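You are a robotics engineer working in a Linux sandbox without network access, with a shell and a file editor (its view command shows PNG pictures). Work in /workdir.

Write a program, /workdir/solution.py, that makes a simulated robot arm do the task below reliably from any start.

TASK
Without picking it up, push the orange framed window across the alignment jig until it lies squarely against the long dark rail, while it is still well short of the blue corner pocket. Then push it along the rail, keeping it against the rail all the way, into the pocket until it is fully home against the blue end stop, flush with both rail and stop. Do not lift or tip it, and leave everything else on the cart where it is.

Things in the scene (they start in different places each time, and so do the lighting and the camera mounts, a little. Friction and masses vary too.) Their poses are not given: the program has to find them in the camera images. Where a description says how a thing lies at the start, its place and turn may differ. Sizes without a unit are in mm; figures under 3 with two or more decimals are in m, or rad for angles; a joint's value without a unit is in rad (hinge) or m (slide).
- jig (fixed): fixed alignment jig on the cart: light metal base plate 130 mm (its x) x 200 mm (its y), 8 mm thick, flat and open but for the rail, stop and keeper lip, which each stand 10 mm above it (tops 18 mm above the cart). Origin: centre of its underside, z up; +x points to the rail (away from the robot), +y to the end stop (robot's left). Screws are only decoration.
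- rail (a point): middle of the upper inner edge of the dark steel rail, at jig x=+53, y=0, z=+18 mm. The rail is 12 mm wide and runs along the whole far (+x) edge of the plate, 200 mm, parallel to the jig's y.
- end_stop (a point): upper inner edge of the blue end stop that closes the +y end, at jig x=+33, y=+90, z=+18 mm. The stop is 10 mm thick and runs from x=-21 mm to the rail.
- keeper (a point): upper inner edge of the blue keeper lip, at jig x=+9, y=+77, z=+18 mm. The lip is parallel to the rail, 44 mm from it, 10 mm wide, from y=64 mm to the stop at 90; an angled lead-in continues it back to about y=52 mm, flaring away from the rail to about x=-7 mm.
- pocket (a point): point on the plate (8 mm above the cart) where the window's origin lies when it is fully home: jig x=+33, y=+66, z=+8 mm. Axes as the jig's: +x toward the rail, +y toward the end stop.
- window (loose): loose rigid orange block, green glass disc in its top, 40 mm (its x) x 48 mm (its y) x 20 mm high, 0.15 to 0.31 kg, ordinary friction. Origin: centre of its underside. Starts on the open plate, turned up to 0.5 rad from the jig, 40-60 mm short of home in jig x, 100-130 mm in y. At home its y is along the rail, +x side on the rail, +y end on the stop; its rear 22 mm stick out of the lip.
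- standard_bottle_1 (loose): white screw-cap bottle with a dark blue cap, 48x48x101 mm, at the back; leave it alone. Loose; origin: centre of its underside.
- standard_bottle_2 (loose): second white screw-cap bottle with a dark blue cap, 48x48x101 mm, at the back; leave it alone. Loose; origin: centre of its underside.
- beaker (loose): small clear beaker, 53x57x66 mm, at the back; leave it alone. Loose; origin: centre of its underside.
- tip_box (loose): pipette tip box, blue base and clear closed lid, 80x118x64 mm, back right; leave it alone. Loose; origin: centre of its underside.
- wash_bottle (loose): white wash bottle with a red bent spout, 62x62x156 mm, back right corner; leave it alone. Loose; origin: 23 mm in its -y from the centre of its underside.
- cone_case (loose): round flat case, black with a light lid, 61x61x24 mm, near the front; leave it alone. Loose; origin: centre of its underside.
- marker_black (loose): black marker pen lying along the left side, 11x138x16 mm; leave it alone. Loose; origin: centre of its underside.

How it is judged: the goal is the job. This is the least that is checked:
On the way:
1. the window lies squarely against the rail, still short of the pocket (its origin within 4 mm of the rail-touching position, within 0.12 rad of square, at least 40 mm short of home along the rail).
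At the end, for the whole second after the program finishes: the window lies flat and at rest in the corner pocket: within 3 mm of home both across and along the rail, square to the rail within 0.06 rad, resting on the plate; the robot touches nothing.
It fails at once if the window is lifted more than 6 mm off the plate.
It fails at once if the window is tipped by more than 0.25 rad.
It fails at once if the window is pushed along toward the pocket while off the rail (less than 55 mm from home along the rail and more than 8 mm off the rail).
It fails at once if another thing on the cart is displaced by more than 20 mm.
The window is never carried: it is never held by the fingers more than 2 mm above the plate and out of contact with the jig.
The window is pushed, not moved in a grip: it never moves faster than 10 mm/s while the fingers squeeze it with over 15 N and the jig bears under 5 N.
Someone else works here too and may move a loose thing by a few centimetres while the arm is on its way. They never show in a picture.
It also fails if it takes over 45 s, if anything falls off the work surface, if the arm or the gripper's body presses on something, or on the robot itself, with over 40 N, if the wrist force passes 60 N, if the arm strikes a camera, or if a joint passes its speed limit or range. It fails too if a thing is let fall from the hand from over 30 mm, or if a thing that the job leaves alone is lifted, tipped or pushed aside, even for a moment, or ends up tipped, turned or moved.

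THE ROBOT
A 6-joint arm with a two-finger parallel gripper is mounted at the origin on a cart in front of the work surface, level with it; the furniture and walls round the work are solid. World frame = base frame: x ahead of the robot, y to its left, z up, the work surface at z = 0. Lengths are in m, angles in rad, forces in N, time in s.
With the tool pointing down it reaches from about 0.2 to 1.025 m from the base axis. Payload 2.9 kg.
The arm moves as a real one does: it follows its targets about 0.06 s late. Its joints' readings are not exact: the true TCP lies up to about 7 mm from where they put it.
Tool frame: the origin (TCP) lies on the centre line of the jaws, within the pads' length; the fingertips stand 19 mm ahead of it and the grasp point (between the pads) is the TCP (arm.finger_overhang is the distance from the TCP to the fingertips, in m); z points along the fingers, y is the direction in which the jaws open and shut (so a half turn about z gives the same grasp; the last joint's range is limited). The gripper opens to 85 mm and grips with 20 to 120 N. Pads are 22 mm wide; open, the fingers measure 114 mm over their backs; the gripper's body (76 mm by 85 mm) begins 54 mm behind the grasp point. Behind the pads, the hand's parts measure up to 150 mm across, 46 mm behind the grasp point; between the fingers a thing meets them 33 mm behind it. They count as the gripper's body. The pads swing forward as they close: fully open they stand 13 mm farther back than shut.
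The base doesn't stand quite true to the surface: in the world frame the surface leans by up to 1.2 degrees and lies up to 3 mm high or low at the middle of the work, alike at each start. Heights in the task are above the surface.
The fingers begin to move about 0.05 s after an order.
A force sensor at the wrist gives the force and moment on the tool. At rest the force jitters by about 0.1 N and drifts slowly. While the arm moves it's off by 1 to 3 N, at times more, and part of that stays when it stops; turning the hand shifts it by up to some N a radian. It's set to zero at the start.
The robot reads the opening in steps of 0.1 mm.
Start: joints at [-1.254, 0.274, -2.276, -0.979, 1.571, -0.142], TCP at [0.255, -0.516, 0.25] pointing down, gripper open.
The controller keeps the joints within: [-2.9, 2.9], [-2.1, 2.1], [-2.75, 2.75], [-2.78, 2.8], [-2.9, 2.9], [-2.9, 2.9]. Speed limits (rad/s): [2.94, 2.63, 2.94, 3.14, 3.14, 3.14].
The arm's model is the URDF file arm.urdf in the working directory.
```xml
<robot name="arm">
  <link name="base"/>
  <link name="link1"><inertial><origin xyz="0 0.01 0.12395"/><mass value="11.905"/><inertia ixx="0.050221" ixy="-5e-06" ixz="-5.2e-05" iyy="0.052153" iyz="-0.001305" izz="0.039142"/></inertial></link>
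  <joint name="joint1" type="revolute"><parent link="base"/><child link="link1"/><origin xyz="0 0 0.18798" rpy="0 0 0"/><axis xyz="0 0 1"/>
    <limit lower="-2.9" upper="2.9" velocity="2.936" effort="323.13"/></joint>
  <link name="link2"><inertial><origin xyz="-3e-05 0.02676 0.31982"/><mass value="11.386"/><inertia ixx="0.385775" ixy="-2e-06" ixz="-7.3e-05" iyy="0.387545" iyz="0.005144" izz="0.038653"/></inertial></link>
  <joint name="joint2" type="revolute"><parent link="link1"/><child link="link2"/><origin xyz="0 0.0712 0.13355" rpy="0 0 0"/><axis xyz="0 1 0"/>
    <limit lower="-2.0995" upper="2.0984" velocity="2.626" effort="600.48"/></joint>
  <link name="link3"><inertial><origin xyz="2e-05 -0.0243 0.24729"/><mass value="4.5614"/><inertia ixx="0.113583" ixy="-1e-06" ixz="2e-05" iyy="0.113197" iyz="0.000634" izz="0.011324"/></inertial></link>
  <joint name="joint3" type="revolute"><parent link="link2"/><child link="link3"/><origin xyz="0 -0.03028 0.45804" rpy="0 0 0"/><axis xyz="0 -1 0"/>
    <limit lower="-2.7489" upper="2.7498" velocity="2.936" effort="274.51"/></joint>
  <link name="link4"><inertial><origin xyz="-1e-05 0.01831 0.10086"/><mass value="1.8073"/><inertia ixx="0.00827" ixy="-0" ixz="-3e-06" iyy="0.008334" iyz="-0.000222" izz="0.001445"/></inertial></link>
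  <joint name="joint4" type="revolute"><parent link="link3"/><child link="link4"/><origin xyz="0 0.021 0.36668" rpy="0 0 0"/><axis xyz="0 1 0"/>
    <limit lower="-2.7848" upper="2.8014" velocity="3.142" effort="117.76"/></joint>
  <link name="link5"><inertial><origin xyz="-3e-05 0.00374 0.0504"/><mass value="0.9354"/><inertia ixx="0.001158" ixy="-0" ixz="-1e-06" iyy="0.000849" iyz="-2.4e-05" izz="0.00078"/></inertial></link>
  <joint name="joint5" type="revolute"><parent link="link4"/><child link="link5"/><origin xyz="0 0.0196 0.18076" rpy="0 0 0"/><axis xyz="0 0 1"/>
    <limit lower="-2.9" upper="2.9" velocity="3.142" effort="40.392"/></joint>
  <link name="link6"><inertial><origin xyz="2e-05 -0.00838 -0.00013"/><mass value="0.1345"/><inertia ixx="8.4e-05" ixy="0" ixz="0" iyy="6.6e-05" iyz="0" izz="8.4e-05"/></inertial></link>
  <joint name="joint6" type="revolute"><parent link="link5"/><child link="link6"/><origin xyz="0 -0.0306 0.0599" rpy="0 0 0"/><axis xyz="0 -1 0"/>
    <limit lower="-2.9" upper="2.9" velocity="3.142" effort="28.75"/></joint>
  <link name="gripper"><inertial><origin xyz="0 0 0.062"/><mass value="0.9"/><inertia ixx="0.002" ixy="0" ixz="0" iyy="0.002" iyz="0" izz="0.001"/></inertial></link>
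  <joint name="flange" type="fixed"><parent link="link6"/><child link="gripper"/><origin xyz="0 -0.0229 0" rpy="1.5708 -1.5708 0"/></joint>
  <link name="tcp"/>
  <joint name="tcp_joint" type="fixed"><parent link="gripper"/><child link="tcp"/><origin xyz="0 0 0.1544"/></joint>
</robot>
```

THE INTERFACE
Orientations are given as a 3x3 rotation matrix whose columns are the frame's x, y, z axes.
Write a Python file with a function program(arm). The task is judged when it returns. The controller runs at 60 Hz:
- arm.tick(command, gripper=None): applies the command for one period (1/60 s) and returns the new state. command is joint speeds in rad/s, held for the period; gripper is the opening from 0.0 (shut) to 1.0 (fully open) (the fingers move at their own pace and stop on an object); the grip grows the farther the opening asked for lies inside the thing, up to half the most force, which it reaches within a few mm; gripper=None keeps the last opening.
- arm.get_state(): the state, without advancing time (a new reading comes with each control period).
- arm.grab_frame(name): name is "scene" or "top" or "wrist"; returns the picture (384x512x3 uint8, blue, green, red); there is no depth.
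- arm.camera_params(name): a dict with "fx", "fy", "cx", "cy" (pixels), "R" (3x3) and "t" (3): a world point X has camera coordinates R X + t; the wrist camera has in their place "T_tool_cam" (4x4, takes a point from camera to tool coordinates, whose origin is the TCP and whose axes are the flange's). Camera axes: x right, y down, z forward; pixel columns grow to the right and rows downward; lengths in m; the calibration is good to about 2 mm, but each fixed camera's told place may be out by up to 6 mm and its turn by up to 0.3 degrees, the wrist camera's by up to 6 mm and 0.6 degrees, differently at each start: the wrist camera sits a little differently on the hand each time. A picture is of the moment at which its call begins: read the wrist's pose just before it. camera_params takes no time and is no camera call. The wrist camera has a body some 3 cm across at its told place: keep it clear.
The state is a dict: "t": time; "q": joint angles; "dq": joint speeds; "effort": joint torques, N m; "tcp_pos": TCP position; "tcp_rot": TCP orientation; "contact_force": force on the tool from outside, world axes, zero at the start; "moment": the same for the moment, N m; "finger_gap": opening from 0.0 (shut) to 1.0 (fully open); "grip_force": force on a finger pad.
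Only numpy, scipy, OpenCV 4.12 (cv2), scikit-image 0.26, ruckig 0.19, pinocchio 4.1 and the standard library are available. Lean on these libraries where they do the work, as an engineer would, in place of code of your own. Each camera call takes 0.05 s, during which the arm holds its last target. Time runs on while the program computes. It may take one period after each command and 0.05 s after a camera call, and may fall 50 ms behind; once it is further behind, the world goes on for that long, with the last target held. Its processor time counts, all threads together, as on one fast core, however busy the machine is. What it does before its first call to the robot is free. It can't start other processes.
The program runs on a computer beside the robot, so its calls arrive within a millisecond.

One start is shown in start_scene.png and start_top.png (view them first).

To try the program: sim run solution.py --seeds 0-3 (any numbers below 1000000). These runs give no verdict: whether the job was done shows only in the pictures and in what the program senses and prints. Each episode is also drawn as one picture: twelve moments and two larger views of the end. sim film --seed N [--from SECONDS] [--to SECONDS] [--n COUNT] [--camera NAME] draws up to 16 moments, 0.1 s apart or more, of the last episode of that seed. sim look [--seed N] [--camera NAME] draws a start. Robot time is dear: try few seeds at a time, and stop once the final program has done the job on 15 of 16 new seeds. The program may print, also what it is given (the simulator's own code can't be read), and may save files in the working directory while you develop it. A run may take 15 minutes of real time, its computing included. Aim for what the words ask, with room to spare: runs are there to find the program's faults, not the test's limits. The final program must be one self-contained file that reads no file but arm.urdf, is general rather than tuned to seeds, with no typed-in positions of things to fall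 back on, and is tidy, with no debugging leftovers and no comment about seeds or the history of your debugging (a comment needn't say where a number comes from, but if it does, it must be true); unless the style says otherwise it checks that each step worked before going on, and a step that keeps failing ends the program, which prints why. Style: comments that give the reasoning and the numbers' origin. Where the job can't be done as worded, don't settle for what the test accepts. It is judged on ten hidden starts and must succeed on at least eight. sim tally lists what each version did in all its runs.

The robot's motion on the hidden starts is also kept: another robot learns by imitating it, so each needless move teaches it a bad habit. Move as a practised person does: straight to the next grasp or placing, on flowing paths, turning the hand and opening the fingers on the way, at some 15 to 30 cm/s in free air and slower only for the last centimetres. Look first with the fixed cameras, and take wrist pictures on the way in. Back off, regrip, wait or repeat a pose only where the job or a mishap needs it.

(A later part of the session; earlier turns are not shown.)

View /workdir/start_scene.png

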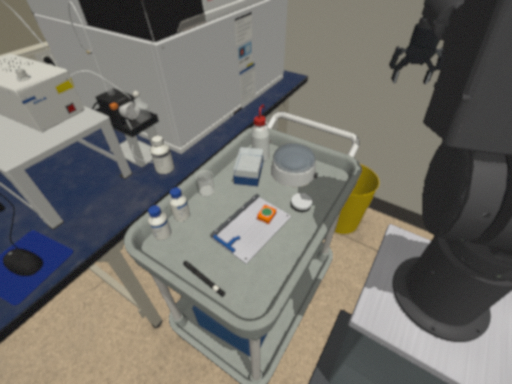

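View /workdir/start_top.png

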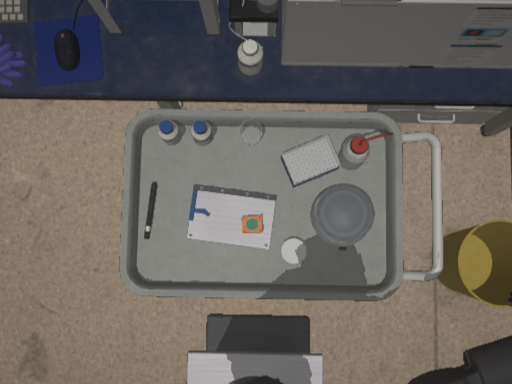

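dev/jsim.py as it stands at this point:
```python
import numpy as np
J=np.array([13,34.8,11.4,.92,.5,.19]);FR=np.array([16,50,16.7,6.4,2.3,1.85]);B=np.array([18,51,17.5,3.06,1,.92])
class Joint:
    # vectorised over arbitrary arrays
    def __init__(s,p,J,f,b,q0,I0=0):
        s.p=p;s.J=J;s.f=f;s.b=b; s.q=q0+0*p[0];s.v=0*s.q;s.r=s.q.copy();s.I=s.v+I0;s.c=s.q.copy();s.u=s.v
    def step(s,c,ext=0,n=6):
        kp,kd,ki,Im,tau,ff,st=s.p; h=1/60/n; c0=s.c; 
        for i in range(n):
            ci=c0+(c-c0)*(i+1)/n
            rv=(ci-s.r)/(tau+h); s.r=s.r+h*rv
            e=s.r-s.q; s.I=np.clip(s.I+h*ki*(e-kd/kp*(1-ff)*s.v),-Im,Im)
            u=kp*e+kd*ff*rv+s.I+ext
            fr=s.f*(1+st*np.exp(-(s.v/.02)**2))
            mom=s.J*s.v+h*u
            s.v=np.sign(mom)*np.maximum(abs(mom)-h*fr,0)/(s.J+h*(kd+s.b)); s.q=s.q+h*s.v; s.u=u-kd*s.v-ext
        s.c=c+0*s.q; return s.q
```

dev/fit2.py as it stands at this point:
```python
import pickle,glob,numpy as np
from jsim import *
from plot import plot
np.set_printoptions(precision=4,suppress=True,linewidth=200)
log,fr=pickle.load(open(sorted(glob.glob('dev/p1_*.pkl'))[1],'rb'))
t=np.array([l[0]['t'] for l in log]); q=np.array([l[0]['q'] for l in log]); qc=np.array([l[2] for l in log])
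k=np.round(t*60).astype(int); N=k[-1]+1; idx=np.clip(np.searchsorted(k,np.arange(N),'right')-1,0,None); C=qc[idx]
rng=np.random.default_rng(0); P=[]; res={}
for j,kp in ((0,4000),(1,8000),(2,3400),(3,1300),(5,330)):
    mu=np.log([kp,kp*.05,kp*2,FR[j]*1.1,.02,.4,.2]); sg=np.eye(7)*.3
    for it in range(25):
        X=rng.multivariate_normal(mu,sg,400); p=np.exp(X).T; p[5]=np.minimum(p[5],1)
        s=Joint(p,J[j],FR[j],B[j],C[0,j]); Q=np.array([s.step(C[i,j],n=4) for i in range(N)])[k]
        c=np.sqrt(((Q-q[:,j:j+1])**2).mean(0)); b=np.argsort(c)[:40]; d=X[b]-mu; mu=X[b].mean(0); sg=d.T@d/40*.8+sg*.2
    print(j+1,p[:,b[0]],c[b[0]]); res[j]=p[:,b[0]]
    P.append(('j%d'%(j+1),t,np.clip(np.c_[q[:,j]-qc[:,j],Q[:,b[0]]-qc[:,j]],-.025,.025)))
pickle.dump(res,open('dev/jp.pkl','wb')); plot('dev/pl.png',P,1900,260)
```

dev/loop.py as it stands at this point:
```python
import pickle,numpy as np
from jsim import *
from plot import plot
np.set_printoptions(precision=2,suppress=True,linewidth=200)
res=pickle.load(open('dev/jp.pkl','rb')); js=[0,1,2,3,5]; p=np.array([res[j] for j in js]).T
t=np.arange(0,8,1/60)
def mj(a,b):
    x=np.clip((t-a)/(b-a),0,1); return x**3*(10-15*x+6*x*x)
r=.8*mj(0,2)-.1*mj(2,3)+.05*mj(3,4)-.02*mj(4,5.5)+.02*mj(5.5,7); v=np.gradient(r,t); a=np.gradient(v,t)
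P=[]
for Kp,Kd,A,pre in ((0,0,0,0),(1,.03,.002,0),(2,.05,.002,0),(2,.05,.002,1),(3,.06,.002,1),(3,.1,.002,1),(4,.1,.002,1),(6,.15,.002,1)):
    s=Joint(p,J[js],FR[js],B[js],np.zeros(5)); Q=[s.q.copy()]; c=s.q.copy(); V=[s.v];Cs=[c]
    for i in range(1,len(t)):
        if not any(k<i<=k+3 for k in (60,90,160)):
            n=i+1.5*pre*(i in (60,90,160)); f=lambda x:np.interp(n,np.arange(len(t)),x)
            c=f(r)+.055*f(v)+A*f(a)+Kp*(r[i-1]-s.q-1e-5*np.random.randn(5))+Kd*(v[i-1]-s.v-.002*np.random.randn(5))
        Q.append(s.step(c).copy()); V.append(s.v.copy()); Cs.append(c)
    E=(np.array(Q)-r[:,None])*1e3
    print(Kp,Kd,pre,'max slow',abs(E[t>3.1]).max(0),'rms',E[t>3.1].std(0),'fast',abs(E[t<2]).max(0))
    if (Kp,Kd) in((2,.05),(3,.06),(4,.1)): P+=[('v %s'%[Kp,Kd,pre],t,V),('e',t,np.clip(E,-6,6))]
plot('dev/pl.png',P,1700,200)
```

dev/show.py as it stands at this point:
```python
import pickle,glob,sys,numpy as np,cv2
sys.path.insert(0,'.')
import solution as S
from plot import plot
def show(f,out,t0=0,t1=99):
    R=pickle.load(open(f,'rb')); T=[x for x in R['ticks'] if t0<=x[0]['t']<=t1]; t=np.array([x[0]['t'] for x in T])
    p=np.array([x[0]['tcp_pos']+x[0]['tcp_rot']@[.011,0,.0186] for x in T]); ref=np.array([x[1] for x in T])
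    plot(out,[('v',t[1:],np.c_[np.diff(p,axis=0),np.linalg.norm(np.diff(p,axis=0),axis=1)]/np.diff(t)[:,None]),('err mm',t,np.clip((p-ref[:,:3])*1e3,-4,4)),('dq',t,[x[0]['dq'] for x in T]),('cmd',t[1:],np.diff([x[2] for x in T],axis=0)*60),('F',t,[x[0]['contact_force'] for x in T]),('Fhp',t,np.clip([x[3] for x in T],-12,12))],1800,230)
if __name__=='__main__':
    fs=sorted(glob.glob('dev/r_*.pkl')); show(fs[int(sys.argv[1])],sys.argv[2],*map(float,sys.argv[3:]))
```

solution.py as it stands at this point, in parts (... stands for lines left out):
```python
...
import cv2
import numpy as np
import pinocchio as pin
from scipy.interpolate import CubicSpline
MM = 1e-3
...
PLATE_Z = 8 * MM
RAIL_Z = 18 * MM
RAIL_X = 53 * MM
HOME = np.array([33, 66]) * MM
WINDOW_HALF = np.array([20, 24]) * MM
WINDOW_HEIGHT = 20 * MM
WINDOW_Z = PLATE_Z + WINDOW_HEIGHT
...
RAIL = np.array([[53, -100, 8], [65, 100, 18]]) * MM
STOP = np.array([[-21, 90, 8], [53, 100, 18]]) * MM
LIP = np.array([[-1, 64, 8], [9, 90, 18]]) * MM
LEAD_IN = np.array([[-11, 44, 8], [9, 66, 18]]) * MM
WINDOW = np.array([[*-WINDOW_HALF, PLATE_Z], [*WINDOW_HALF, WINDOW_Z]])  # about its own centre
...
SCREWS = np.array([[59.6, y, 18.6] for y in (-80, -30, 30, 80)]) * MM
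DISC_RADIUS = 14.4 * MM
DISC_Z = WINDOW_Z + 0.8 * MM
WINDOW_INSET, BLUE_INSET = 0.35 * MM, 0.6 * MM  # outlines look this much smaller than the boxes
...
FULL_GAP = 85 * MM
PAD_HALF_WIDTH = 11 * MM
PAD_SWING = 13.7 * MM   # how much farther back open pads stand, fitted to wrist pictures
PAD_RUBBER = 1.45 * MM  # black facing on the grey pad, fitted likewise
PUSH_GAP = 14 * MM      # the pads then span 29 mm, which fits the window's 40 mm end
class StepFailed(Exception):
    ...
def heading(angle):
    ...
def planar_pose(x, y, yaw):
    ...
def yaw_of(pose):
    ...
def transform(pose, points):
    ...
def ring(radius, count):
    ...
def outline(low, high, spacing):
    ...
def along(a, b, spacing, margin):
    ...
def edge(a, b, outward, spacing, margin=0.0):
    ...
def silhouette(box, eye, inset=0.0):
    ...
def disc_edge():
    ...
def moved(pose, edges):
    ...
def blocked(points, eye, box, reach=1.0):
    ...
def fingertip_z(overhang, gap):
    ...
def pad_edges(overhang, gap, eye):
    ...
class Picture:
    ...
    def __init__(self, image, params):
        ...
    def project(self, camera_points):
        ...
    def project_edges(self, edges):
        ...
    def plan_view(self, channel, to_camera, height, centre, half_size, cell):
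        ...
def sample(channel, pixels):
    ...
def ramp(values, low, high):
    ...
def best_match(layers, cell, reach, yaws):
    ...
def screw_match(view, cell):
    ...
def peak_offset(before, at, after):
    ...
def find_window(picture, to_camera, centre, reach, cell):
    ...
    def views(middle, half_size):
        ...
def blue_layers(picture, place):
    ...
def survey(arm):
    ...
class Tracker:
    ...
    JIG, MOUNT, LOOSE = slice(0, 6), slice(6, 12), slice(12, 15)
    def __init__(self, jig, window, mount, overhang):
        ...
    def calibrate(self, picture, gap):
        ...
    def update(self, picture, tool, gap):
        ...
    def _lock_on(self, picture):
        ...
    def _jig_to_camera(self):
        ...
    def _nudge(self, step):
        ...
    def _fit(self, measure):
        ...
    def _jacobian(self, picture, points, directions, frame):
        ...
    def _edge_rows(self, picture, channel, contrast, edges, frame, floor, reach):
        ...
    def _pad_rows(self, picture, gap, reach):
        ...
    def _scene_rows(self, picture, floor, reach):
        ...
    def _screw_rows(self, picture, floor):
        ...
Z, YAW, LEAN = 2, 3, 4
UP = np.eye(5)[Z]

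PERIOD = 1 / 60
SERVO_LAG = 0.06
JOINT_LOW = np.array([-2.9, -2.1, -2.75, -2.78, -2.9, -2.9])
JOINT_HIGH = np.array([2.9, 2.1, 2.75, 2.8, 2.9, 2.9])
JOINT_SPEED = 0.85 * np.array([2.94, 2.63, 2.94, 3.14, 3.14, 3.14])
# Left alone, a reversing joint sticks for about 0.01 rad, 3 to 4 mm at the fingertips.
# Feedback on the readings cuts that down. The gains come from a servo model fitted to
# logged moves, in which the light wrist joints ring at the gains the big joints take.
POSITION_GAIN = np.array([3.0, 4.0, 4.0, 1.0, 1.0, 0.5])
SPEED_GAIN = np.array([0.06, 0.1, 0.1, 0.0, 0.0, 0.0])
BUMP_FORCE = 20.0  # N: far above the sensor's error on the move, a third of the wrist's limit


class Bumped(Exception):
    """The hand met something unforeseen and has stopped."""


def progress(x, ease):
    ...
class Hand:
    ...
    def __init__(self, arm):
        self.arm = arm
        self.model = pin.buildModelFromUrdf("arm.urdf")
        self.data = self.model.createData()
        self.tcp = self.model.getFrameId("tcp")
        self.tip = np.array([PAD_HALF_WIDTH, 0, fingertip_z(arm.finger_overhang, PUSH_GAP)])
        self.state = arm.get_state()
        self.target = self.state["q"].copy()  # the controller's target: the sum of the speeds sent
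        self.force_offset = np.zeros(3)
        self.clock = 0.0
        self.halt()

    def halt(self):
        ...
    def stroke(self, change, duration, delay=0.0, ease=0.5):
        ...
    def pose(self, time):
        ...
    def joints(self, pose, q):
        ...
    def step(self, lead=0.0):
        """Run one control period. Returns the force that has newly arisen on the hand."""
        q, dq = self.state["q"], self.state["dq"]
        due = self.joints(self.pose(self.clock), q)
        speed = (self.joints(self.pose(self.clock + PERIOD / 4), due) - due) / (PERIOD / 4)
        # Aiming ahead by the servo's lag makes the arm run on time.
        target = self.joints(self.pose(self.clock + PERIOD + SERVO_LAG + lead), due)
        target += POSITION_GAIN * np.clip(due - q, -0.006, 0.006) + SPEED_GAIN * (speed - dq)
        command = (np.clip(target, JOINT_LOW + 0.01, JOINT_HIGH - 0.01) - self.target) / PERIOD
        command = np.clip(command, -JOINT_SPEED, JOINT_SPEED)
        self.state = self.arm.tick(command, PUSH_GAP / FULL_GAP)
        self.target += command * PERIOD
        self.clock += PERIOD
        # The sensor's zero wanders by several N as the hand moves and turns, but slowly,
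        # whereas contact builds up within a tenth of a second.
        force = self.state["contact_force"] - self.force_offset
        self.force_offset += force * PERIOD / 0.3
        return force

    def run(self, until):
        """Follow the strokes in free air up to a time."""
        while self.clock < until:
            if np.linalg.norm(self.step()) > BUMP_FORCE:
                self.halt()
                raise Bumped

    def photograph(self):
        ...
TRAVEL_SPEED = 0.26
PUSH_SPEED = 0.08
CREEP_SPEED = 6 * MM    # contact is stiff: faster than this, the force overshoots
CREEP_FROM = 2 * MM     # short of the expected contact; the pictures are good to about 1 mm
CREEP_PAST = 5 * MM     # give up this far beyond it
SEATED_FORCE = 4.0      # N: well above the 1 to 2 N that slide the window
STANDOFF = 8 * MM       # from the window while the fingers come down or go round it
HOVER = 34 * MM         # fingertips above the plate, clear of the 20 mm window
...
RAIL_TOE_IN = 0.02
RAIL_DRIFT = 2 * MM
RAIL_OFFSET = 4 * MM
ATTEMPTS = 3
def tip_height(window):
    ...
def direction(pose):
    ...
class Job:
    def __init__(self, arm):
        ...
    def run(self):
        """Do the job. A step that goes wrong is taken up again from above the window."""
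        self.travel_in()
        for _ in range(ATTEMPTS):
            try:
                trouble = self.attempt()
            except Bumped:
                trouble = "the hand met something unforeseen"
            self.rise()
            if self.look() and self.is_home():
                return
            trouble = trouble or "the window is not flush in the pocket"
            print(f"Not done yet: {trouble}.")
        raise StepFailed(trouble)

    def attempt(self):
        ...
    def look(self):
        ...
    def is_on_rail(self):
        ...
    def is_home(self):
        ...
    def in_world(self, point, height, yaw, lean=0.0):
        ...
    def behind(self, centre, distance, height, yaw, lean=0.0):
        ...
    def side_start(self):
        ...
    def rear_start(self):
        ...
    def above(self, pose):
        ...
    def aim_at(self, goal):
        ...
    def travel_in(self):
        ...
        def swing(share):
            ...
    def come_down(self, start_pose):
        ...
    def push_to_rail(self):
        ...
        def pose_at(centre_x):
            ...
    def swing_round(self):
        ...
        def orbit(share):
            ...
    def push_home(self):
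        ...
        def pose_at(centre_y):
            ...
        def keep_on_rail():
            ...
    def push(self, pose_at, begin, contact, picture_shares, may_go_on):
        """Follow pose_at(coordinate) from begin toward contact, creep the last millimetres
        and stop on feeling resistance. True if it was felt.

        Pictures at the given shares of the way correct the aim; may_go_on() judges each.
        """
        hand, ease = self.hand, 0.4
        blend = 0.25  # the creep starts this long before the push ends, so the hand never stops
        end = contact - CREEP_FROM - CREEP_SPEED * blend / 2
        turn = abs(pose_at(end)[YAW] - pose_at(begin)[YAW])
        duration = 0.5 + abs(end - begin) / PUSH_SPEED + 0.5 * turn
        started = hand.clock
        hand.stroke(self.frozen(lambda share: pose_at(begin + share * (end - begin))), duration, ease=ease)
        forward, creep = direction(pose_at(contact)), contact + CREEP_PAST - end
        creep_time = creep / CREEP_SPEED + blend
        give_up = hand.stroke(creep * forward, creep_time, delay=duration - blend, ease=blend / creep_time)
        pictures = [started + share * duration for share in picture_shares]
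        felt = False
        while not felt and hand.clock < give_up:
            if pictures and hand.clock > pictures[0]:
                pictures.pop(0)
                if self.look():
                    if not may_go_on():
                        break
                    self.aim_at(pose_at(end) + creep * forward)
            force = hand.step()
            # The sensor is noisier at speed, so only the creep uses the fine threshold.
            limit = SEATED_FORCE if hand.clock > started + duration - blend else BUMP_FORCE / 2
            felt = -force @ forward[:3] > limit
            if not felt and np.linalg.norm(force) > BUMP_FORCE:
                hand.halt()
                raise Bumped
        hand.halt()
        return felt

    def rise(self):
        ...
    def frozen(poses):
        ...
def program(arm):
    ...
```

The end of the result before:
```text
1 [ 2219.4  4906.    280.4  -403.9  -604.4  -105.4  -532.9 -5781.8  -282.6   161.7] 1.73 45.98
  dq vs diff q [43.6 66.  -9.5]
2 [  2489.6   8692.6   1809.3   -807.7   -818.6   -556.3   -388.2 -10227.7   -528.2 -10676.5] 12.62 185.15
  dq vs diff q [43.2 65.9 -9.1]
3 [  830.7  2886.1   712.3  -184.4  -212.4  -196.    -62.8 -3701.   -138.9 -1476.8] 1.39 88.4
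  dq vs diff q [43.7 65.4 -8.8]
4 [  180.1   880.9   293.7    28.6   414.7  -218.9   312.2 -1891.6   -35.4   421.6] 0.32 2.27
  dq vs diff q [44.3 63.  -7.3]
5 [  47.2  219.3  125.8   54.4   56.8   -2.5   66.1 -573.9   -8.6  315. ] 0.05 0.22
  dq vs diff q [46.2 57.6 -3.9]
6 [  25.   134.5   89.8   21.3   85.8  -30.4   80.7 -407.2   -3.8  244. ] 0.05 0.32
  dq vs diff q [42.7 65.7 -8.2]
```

```bash
cd /workdir; cat > dev/jsim.py <<'E'
import numpy as np
J=np.array([13,34.8,11.4,.92,.3,.19]);FR=np.array([16,50,16.7,6.4,2.3,1.85]);B=np.array([18,51,17.5,3.06,1,.92])
class Joint:
    def __init__(s,p,J,f,b,q0,I0=0):
        s.p=p;s.J=J*p[7];s.f=f;s.b=b; s.q=q0+0*p[0];s.v=0*s.q;s.r=s.q.copy();s.I=s.v+I0;s.h=[s.q.copy()]*5; s.k=np.arange(len(s.q))
    def step(s,c,ext=0,n=6):
        kp,kd,ki,Im,tau,ff,dl,_=s.p; h=1/60/n; s.h=[c+0*s.q]+s.h[:4]; H=np.array(s.h)
        for i in range(n):
            x=np.clip(1-(i+1)/n+dl*60,0,3.99); a=x.astype(int); ci=H[a,s.k]*(1-x+a)+H[a+1,s.k]*(x-a)
            rv=(ci-s.r)/(tau+h); s.r=s.r+h*rv
            e=s.r-s.q; s.I=np.clip(s.I+h*ki*(e-kd/kp*(1-ff)*s.v),-Im,Im)
            u=kp*e+kd*ff*rv+s.I+ext
            mom=s.J*s.v+h*u
            s.v=np.sign(mom)*np.maximum(abs(mom)-h*s.f,0)/(s.J+h*(kd+s.b)); s.q=s.q+h*s.v
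        return s.q
E
cat > dev/fit2.py <<'E'
import pickle,glob,numpy as np,sys
from jsim import *
from multiprocessing import Pool
np.set_printoptions(precision=4,suppress=True,linewidth=200)
log,fr=pickle.load(open(sorted(glob.glob('dev/p1_*.pkl'))[1],'rb'))
sets=[]
for L in ([l for l in log if l[0]['t']<11.7],[l for l in pickle.load(open(sorted(glob.glob('dev/r_*.pkl'))[1],'rb'))['ticks'] if l[0]['t']<7]):
    t=np.array([l[0]['t'] for l in L]); q=np.array([l[0]['q'] for l in L]); qc=np.array([l[2] for l in L])
    k=np.round(t*60).astype(int); N=k[-1]+1; sets.append((k,q,qc[np.clip(np.searchsorted(k,np.arange(N),'right')-1,0,None)]))
def fit(a):
    j,kp=a; rng=np.random.default_rng(0)
    mu=np.log([kp,kp*.05,kp*2,FR[j]*1.1,.02,.5,.015,1]); sg=np.diag([.1,.2,.3,.1,.4,.2,.3,.02])
    for it in range(30):
        X=rng.multivariate_normal(mu,sg,400); p=np.exp(X).T; p[5]=np.minimum(p[5],1); c=0; cs=[]
        for k,q,C in sets:
            s=Joint(p,J[j],FR[j],B[j],C[0,j]); E=np.array([s.step(x[j],n=6) for x in C])[k]-q[:,j:j+1]
            cs+=[np.sqrt((E**2).mean(0)),np.sqrt((np.diff(E,axis=0)**2).mean(0))]; c=c+cs[-2]+6*cs[-1]
        b=np.argsort(c)[:40]; d=X[b]-mu; mu=X[b].mean(0); sg=d.T@d/40*.8+sg*.2
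    print(j+1,p[:,b[0]],np.array(cs)[:,b[0]]*1e3); return p[:,b[0]]
with Pool(4) as P: r=P.map(fit,((0,5000),(1,9000),(2,3600),(3,1500),(4,500),(5,400)))
pickle.dump(np.array(r).T,open('dev/jp.pkl','wb'))
E
python3 dev/fit2.py
cat > dev/loop.py <<'E'
import pickle,numpy as np
from jsim import *
np.set_printoptions(precision=2,suppress=True,linewidth=200)
p=pickle.load(open('dev/jp.pkl','rb'))
t=np.arange(0,8,1/60)
def mj(a,b):
    x=np.clip((t-a)/(b-a),0,1); return x**3*(10-15*x+6*x*x)
r=.8*mj(0,2)-.1*mj(2,3)+.05*mj(3,4)-.02*mj(4,5.5)+.02*mj(5.5,7); v=np.gradient(r,t); F=lambda x,n:np.interp(n,np.arange(len(t)),x)
def run(Kp,Kd,Ki,ffr,lag=.06):
    s=Joint(p,J,FR,B,np.zeros(6)); Q=[s.q.copy()]; c=s.q.copy(); V=[s.v];I=0*c; sg=0*c; hp=0*c
    for i in range(1,len(t)):
        if not any(k<i<=k+3 for k in (60,90,160)):
            e=np.clip(r[i-1]-s.q,-.006,.006); I+=(Ki*e-I*3)/60
            sg=np.where(abs(F(v,i+2))>1e-3,np.sign(F(v,i+2)),sg); hp+=(sg-hp)/60/.4
            c=F(r,i+lag*60+1.5*(i in (60,90,160)))+Kp*e+I+Kd*(v[i-1]-s.v-.002*np.random.randn(6))+ffr*(sg-hp)*FR/p[0]
        Q.append(s.step(c).copy()); V.append(s.v.copy())
    E=(np.array(Q)-r[:,None])*1e3; Ev=np.array(V)-v[:,None]
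    print(Kp,Kd,Ki,ffr,'max slow',abs(E[t>3.1]).max(0),'rms',E[t>3.1].std(0),'vrip',Ev[t<2].std(0)*100)
for a in ((0,0,0,0),(4,.1,0,0),(1,0,0,0),(1,.03,0,0),(1.5,.03,0,0),(2,.03,0,0),(2,.05,0,0),(0,0,15,0),(.5,0,15,0),(1,.02,10,0),(1,.02,20,0),(0,0,0,.8),(1,.02,0,.8),(.5,0,8,.8),(1,.02,10,.8)): run(*a)
E
python3 dev/loop.py
```

```text
4 [2105.1732   44.5151 4408.7776    6.6092    0.043     1.        0.0167    1.0817] [1.0295 0.1292 1.5719 0.5343]
1 [4233.188   295.7469 1275.6776   15.3233    0.0325    1.        0.0185    0.8522] [1.0263 0.0941 2.1235 0.1066]
2 [12530.3485   884.2116 40318.9905   168.5949     0.0528     1.         0.0198     1.0514] [3.3696 0.2083 2.106  0.1732]
6 [425.4136   5.998  285.225    2.174    0.0387   0.7354   0.0139   1.0316] [1.3914 0.0817 2.0999 0.0837]
3 [4008.0488  195.7943 5569.9028   19.8781    0.0416    1.        0.0195    0.9109] [1.9574 0.1427 3.671  0.1911]
5 [636.2966  12.2221 172.0336   3.5763   0.0404   0.8786   0.0141   1.2114] [0.011  0.0112 0.4156 0.2367]
0 0 0 0 max slow [5.   6.92 7.12 4.8  4.81 6.  ] rms [3.05 2.39 3.02 1.86 2.98 3.32] vrip [3.04 2.21 2.41 5.   4.7  5.32]
4 0.1 0 0 max slow [1.25e+02 8.93e+00 1.18e+01 2.04e+35 1.57e+25 7.57e+33] rms [8.09e+01 5.80e+00 7.95e+00 2.03e+34 1.68e+24 7.39e+32] vrip [2.43e+02 2.50e+01 3.84e+01 4.07e+08 1.68e+06 3.50e+07]
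1 0 0 0 max slow [2.67 4.28 4.47 3.25 2.9  3.7 ] rms [1.55 1.26 1.57 0.98 1.53 1.71] vrip [3.61 2.52 3.26 7.23 7.68 9.15]
1 0.03 0 0 max slow [2.44 3.83 3.93 2.89 2.69 3.34] rms [1.54 1.23 1.55 0.96 1.51 1.68] vrip [ 3.36  2.28  2.66  8.1   7.48 12.93]
1.5 0.03 0 0 max slow [2.03 3.33 3.44 2.35 2.25 2.99] rms [1.24 1.   1.25 0.78 1.23 1.38] vrip [ 3.87  2.51  3.1  15.29 13.48 22.6 ]
2 0.03 0 0 max slow [1.68 2.97 3.13 2.11 2.62 3.08] rms [1.03 0.85 1.06 0.73 1.07 1.2 ] vrip [ 5.02  2.98  4.51 26.23 25.73 33.69]
2 0.05 0 0 max slow [1.7  2.83 2.89 2.18 2.66 3.13] rms [1.02 0.84 1.04 0.72 1.07 1.17] vrip [ 5.62  2.93  4.37 44.42 38.41 58.63]
0 0 15 0 max slow [3.57 3.05 5.91 3.81 4.21 5.23] rms [1.01 1.19 1.85 0.79 0.97 1.13] vrip [3.49 2.89 4.62 5.45 5.34 5.9 ]
0.5 0 15 0 max slow [2.56 3.78 3.44 3.38 3.83 4.48] rms [0.76 1.01 1.07 0.66 0.85 0.97] vrip [4.01 3.16 5.78 6.55 6.8  7.76]
1 0.02 10 0 max slow [2.28 3.34 3.78 2.77 2.88 3.38] rms [0.78 0.78 0.92 0.59 0.8  0.91] vrip [ 3.53  2.49  3.16  7.59  7.32 11.71]
1 0.02 20 0 max slow [2.22 2.37 3.41 2.38 2.56 3.19] rms [0.57 0.62 0.8  0.47 0.6  0.75] vrip [ 3.87  3.13  4.88  8.04  8.22 11.85]
0 0 0 0.8 max slow [3.74 2.14 3.22 1.47 3.4  3.35] rms [2.49 0.69 1.47 0.57 2.39 2.28] vrip [2.96 2.07 2.22 4.96 4.64 5.24]
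1 0.02 0 0.8 max slow [1.97 1.22 1.69 0.87 1.7  1.69] rms [1.24 0.35 0.74 0.29 1.17 1.11] vrip [ 3.35  2.25  2.64  7.1   6.87 10.48]
0.5 0 8 0.8 max slow [2.   1.21 1.82 1.27 1.9  2.14] rms [0.78 0.32 0.54 0.25 0.72 0.71] vrip [3.38 2.28 2.88 5.97 5.96 6.77]
1 0.02 10 0.8 max slow [1.45 0.89 1.41 0.82 1.38 1.57] rms [0.6  0.23 0.41 0.18 0.54 0.53] vrip [ 3.51  2.42  3.04  7.59  7.27 11.56]
```

```bash
cd /workdir; python3 - <<'E'
s=open('dev/b_motion.py').read()
def rep(a,b):
    global s
    assert a in s,a
    s=s.replace(a,b)
i=s.index("# Feedback on the readings"); j=s.index("BUMP_FORCE =")
s=s[:i]+'''# Feedback on the readings cuts that down. The gains come from a servo model fitted to
# logged moves; its delay makes the arm ring at about three times these position gains.
POSITION_GAIN = np.array([1.0, 1.0, 1.0, 0.5, 0.5, 0.3])
SPEED_GAIN = np.array([0.02, 0.02, 0.02, 0.0, 0.0, 0.0])
TRIM_RATE, TRIM_LEAK = 14.0, 3.0  # 1/s, of a leaky integral of the error
'''+s[j:]
rep("        target += POSITION_GAIN * np.clip(due - q, -0.006, 0.006) + SPEED_GAIN * (speed - dq)\n",
"""        error = np.clip(due - q, -0.005, 0.005)
        self.trim += (TRIM_RATE * error - TRIM_LEAK * self.trim) * PERIOD
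        target += POSITION_GAIN * error + SPEED_GAIN * (speed - dq) + self.trim
""")
rep("        self.force_offset = np.zeros(3)\n","        self.trim = np.zeros(6)\n        self.force_offset = np.zeros(3)\n")
rep("                raise Bumped\n\n    def photo","                raise Bumped(\"the hand met something on its way\")\n\n    def photo")
rep("                raise Bumped\n        hand.halt","                raise Bumped(\"the hand met something during a push\")\n        hand.halt")
rep("""            except Bumped:
                trouble = "the hand met something unforeseen\"""","""            except Bumped as bump:
                trouble = str(bump)""")
open('dev/b_motion.py','w').write(s)
E
cat > dev/mk.sh <<'E'
cat dev/a_vision.py dev/b_motion.py > solution.py; cat solution.py dev/rec.py > dev/run.py
E
sh dev/mk.sh; sim run dev/run.py --seeds 0;  sim run dev/run.py --seeds 39; python3 dev/show.py -2 dev/pl.png; python3 dev/show.py -1 dev/pl2.png
```

View /workdir/dev/pl.png

```text
seed 0: ran (11.47 s)
  peaks (forces smoothed over 0.04 s; joint_speed as a share of its limit): {'wrist_N': 14.57, 'joint_speed': 0.62}
  printed:
    The window is home, flush with the rail and the end stop.
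    dev/r_1799219683700.pkl
    3.13 1 win  -10.0  -39.2  0.431  tip   28.1  -98.7 215.1  jig 508.9 102.8 -6.4 -0.298
    3.53 1 win   -9.8  -39.2  0.430  tip  -24.0  -59.6 122.7  jig 509.6 101.2 -5.6 -0.297
    3.88 1 win   -9.6  -39.2  0.431  tip  -38.0  -51.8  51.2  jig 510.3 100.9 -4.7 -0.296
    4.32 1 win   -9.6  -39.2  0.431  tip  -35.6  -50.5  17.5  jig 510.6 100.8 -4.4 -0.296
    5.12 1 win   12.5  -31.1  0.174  tip   -6.7  -35.3   5.9  jig 510.6 100.9 -4.2 -0.296
    6.10 1 win   33.1  -29.7 -0.003  tip   13.6  -30.6   6.0  jig 510.6 100.9 -4.2 -0.295
    8.00 1 win   33.4   -0.9  0.001  tip   28.8  -24.8   5.5  jig 510.7 100.6 -3.7 -0.296
    8.53 1 win   33.5   48.4  0.004  tip   30.5   24.5   6.0  jig 510.7 100.6 -3.9 -0.299
    10.17 1 win   33.2   65.8  0.015  tip   30.9   33.3  55.2  jig 510.5 100.6 -4.3 -0.298
    come_down end True@4.32; push_to_rail end True@6.03; swing_round end None@7.22; push_home end True@9.30; rise end None@10.10;
seed 0 drawn, picture: /workdir/pics/film_6_0.png
1 run
seed 39: ran (22.52 s, 0.09 s of it while the program computed)
  peaks (forces smoothed over 0.04 s; joint_speed as a share of its limit): {'wrist_N': 9.11, 'joint_speed': 0.64}
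  printed:
    Not done yet: the window is not seen to stay in front of the fingers.
    The window is home, flush with the rail and the end stop.
    dev/r_1799219721347.pkl
    2.48 1 win  -15.3  -59.6  0.625  tip   29.6 -175.3 213.2  jig 428.3 85.8 -5.5 0.085
    2.88 1 win  -15.0  -61.9  0.626  tip  -22.2  -97.4 121.7  jig 428.1 85.5 -5.0 0.086
    3.23 0 win  -14.5  -62.5  0.624  tip  -41.8  -81.2  49.5  jig 428.2 85.4 -4.0 0.087
    4.87 1 win  -14.5  -60.7  0.627  tip  -18.5    0.7 121.0  jig 426.7 83.4 -5.2 0.089
    6.52 0 win  -13.0  -60.9  0.624  tip  -41.3  -80.1  33.2  jig 426.7 83.5 -4.4 0.090
    8.15 1 win  -14.7  -61.0  0.625  tip  -20.0   -0.6 120.9  jig 426.7 83.7 -5.5 0.091
    9.78 0 win  -13.2  -61.1  0.625  tip  -41.6  -80.3  33.3  jig 426.8 83.7 -4.4 0.092
    11.42 1 win  -14.9  -61.2  0.625  tip  -19.8   -0.4 121.0  jig 426.8 83.8 -5.6 0.093
    13.85 0 win  -13.6  -61.1  0.623  tip  -49.4  -85.6  52.8  jig 426.8 83.8 -4.8 0.094
    13.92 1 win  -13.6  -61.1  0.622  tip  -49.5  -85.6  52.8  jig 426.8 83.8 -4.8 0.094
    14.37 1 win  -13.6  -61.3  0.622  tip  -42.1  -80.1  34.4  jig 426.9 83.9 -4.7 0.095
    14.78 1 win  -13.5  -61.3  0.622  tip  -41.2  -79.9  18.1  jig 426.9 83.9 -4.7 0.095
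    15.65 1 win    8.5  -47.3  0.265  tip  -14.6  -52.9   4.6  jig 428.4 82.9 -3.8 0.095
    16.87 1 win   33.2  -47.1 -0.005  tip    9.8  -47.2   5.7  jig 428.4 83.0 -3.4 0.096
    18.85 1 win   31.7  -12.6 -0.010  tip   27.4  -36.1   5.6  jig 429.8 82.7 -3.1 0.095
    19.45 1 win   33.2   45.4 -0.001  tip   31.8   21.8   5.5  jig 429.7 82.6 -2.9 0.090
    21.13 1 win   32.8   65.6 -0.006  tip   31.7   33.4  55.2  jig 429.4 82.6 -3.0 0.090
    come_down end False@12.98; rise end None@13.78; come_down end True@14.78; push_to_rail end True@16.80; swing_round end None@17.98; push_home end True@20.25; rise end None@21.07;
seed 39 drawn, picture: /workdir/pics/film_7_39.png
1 run
```

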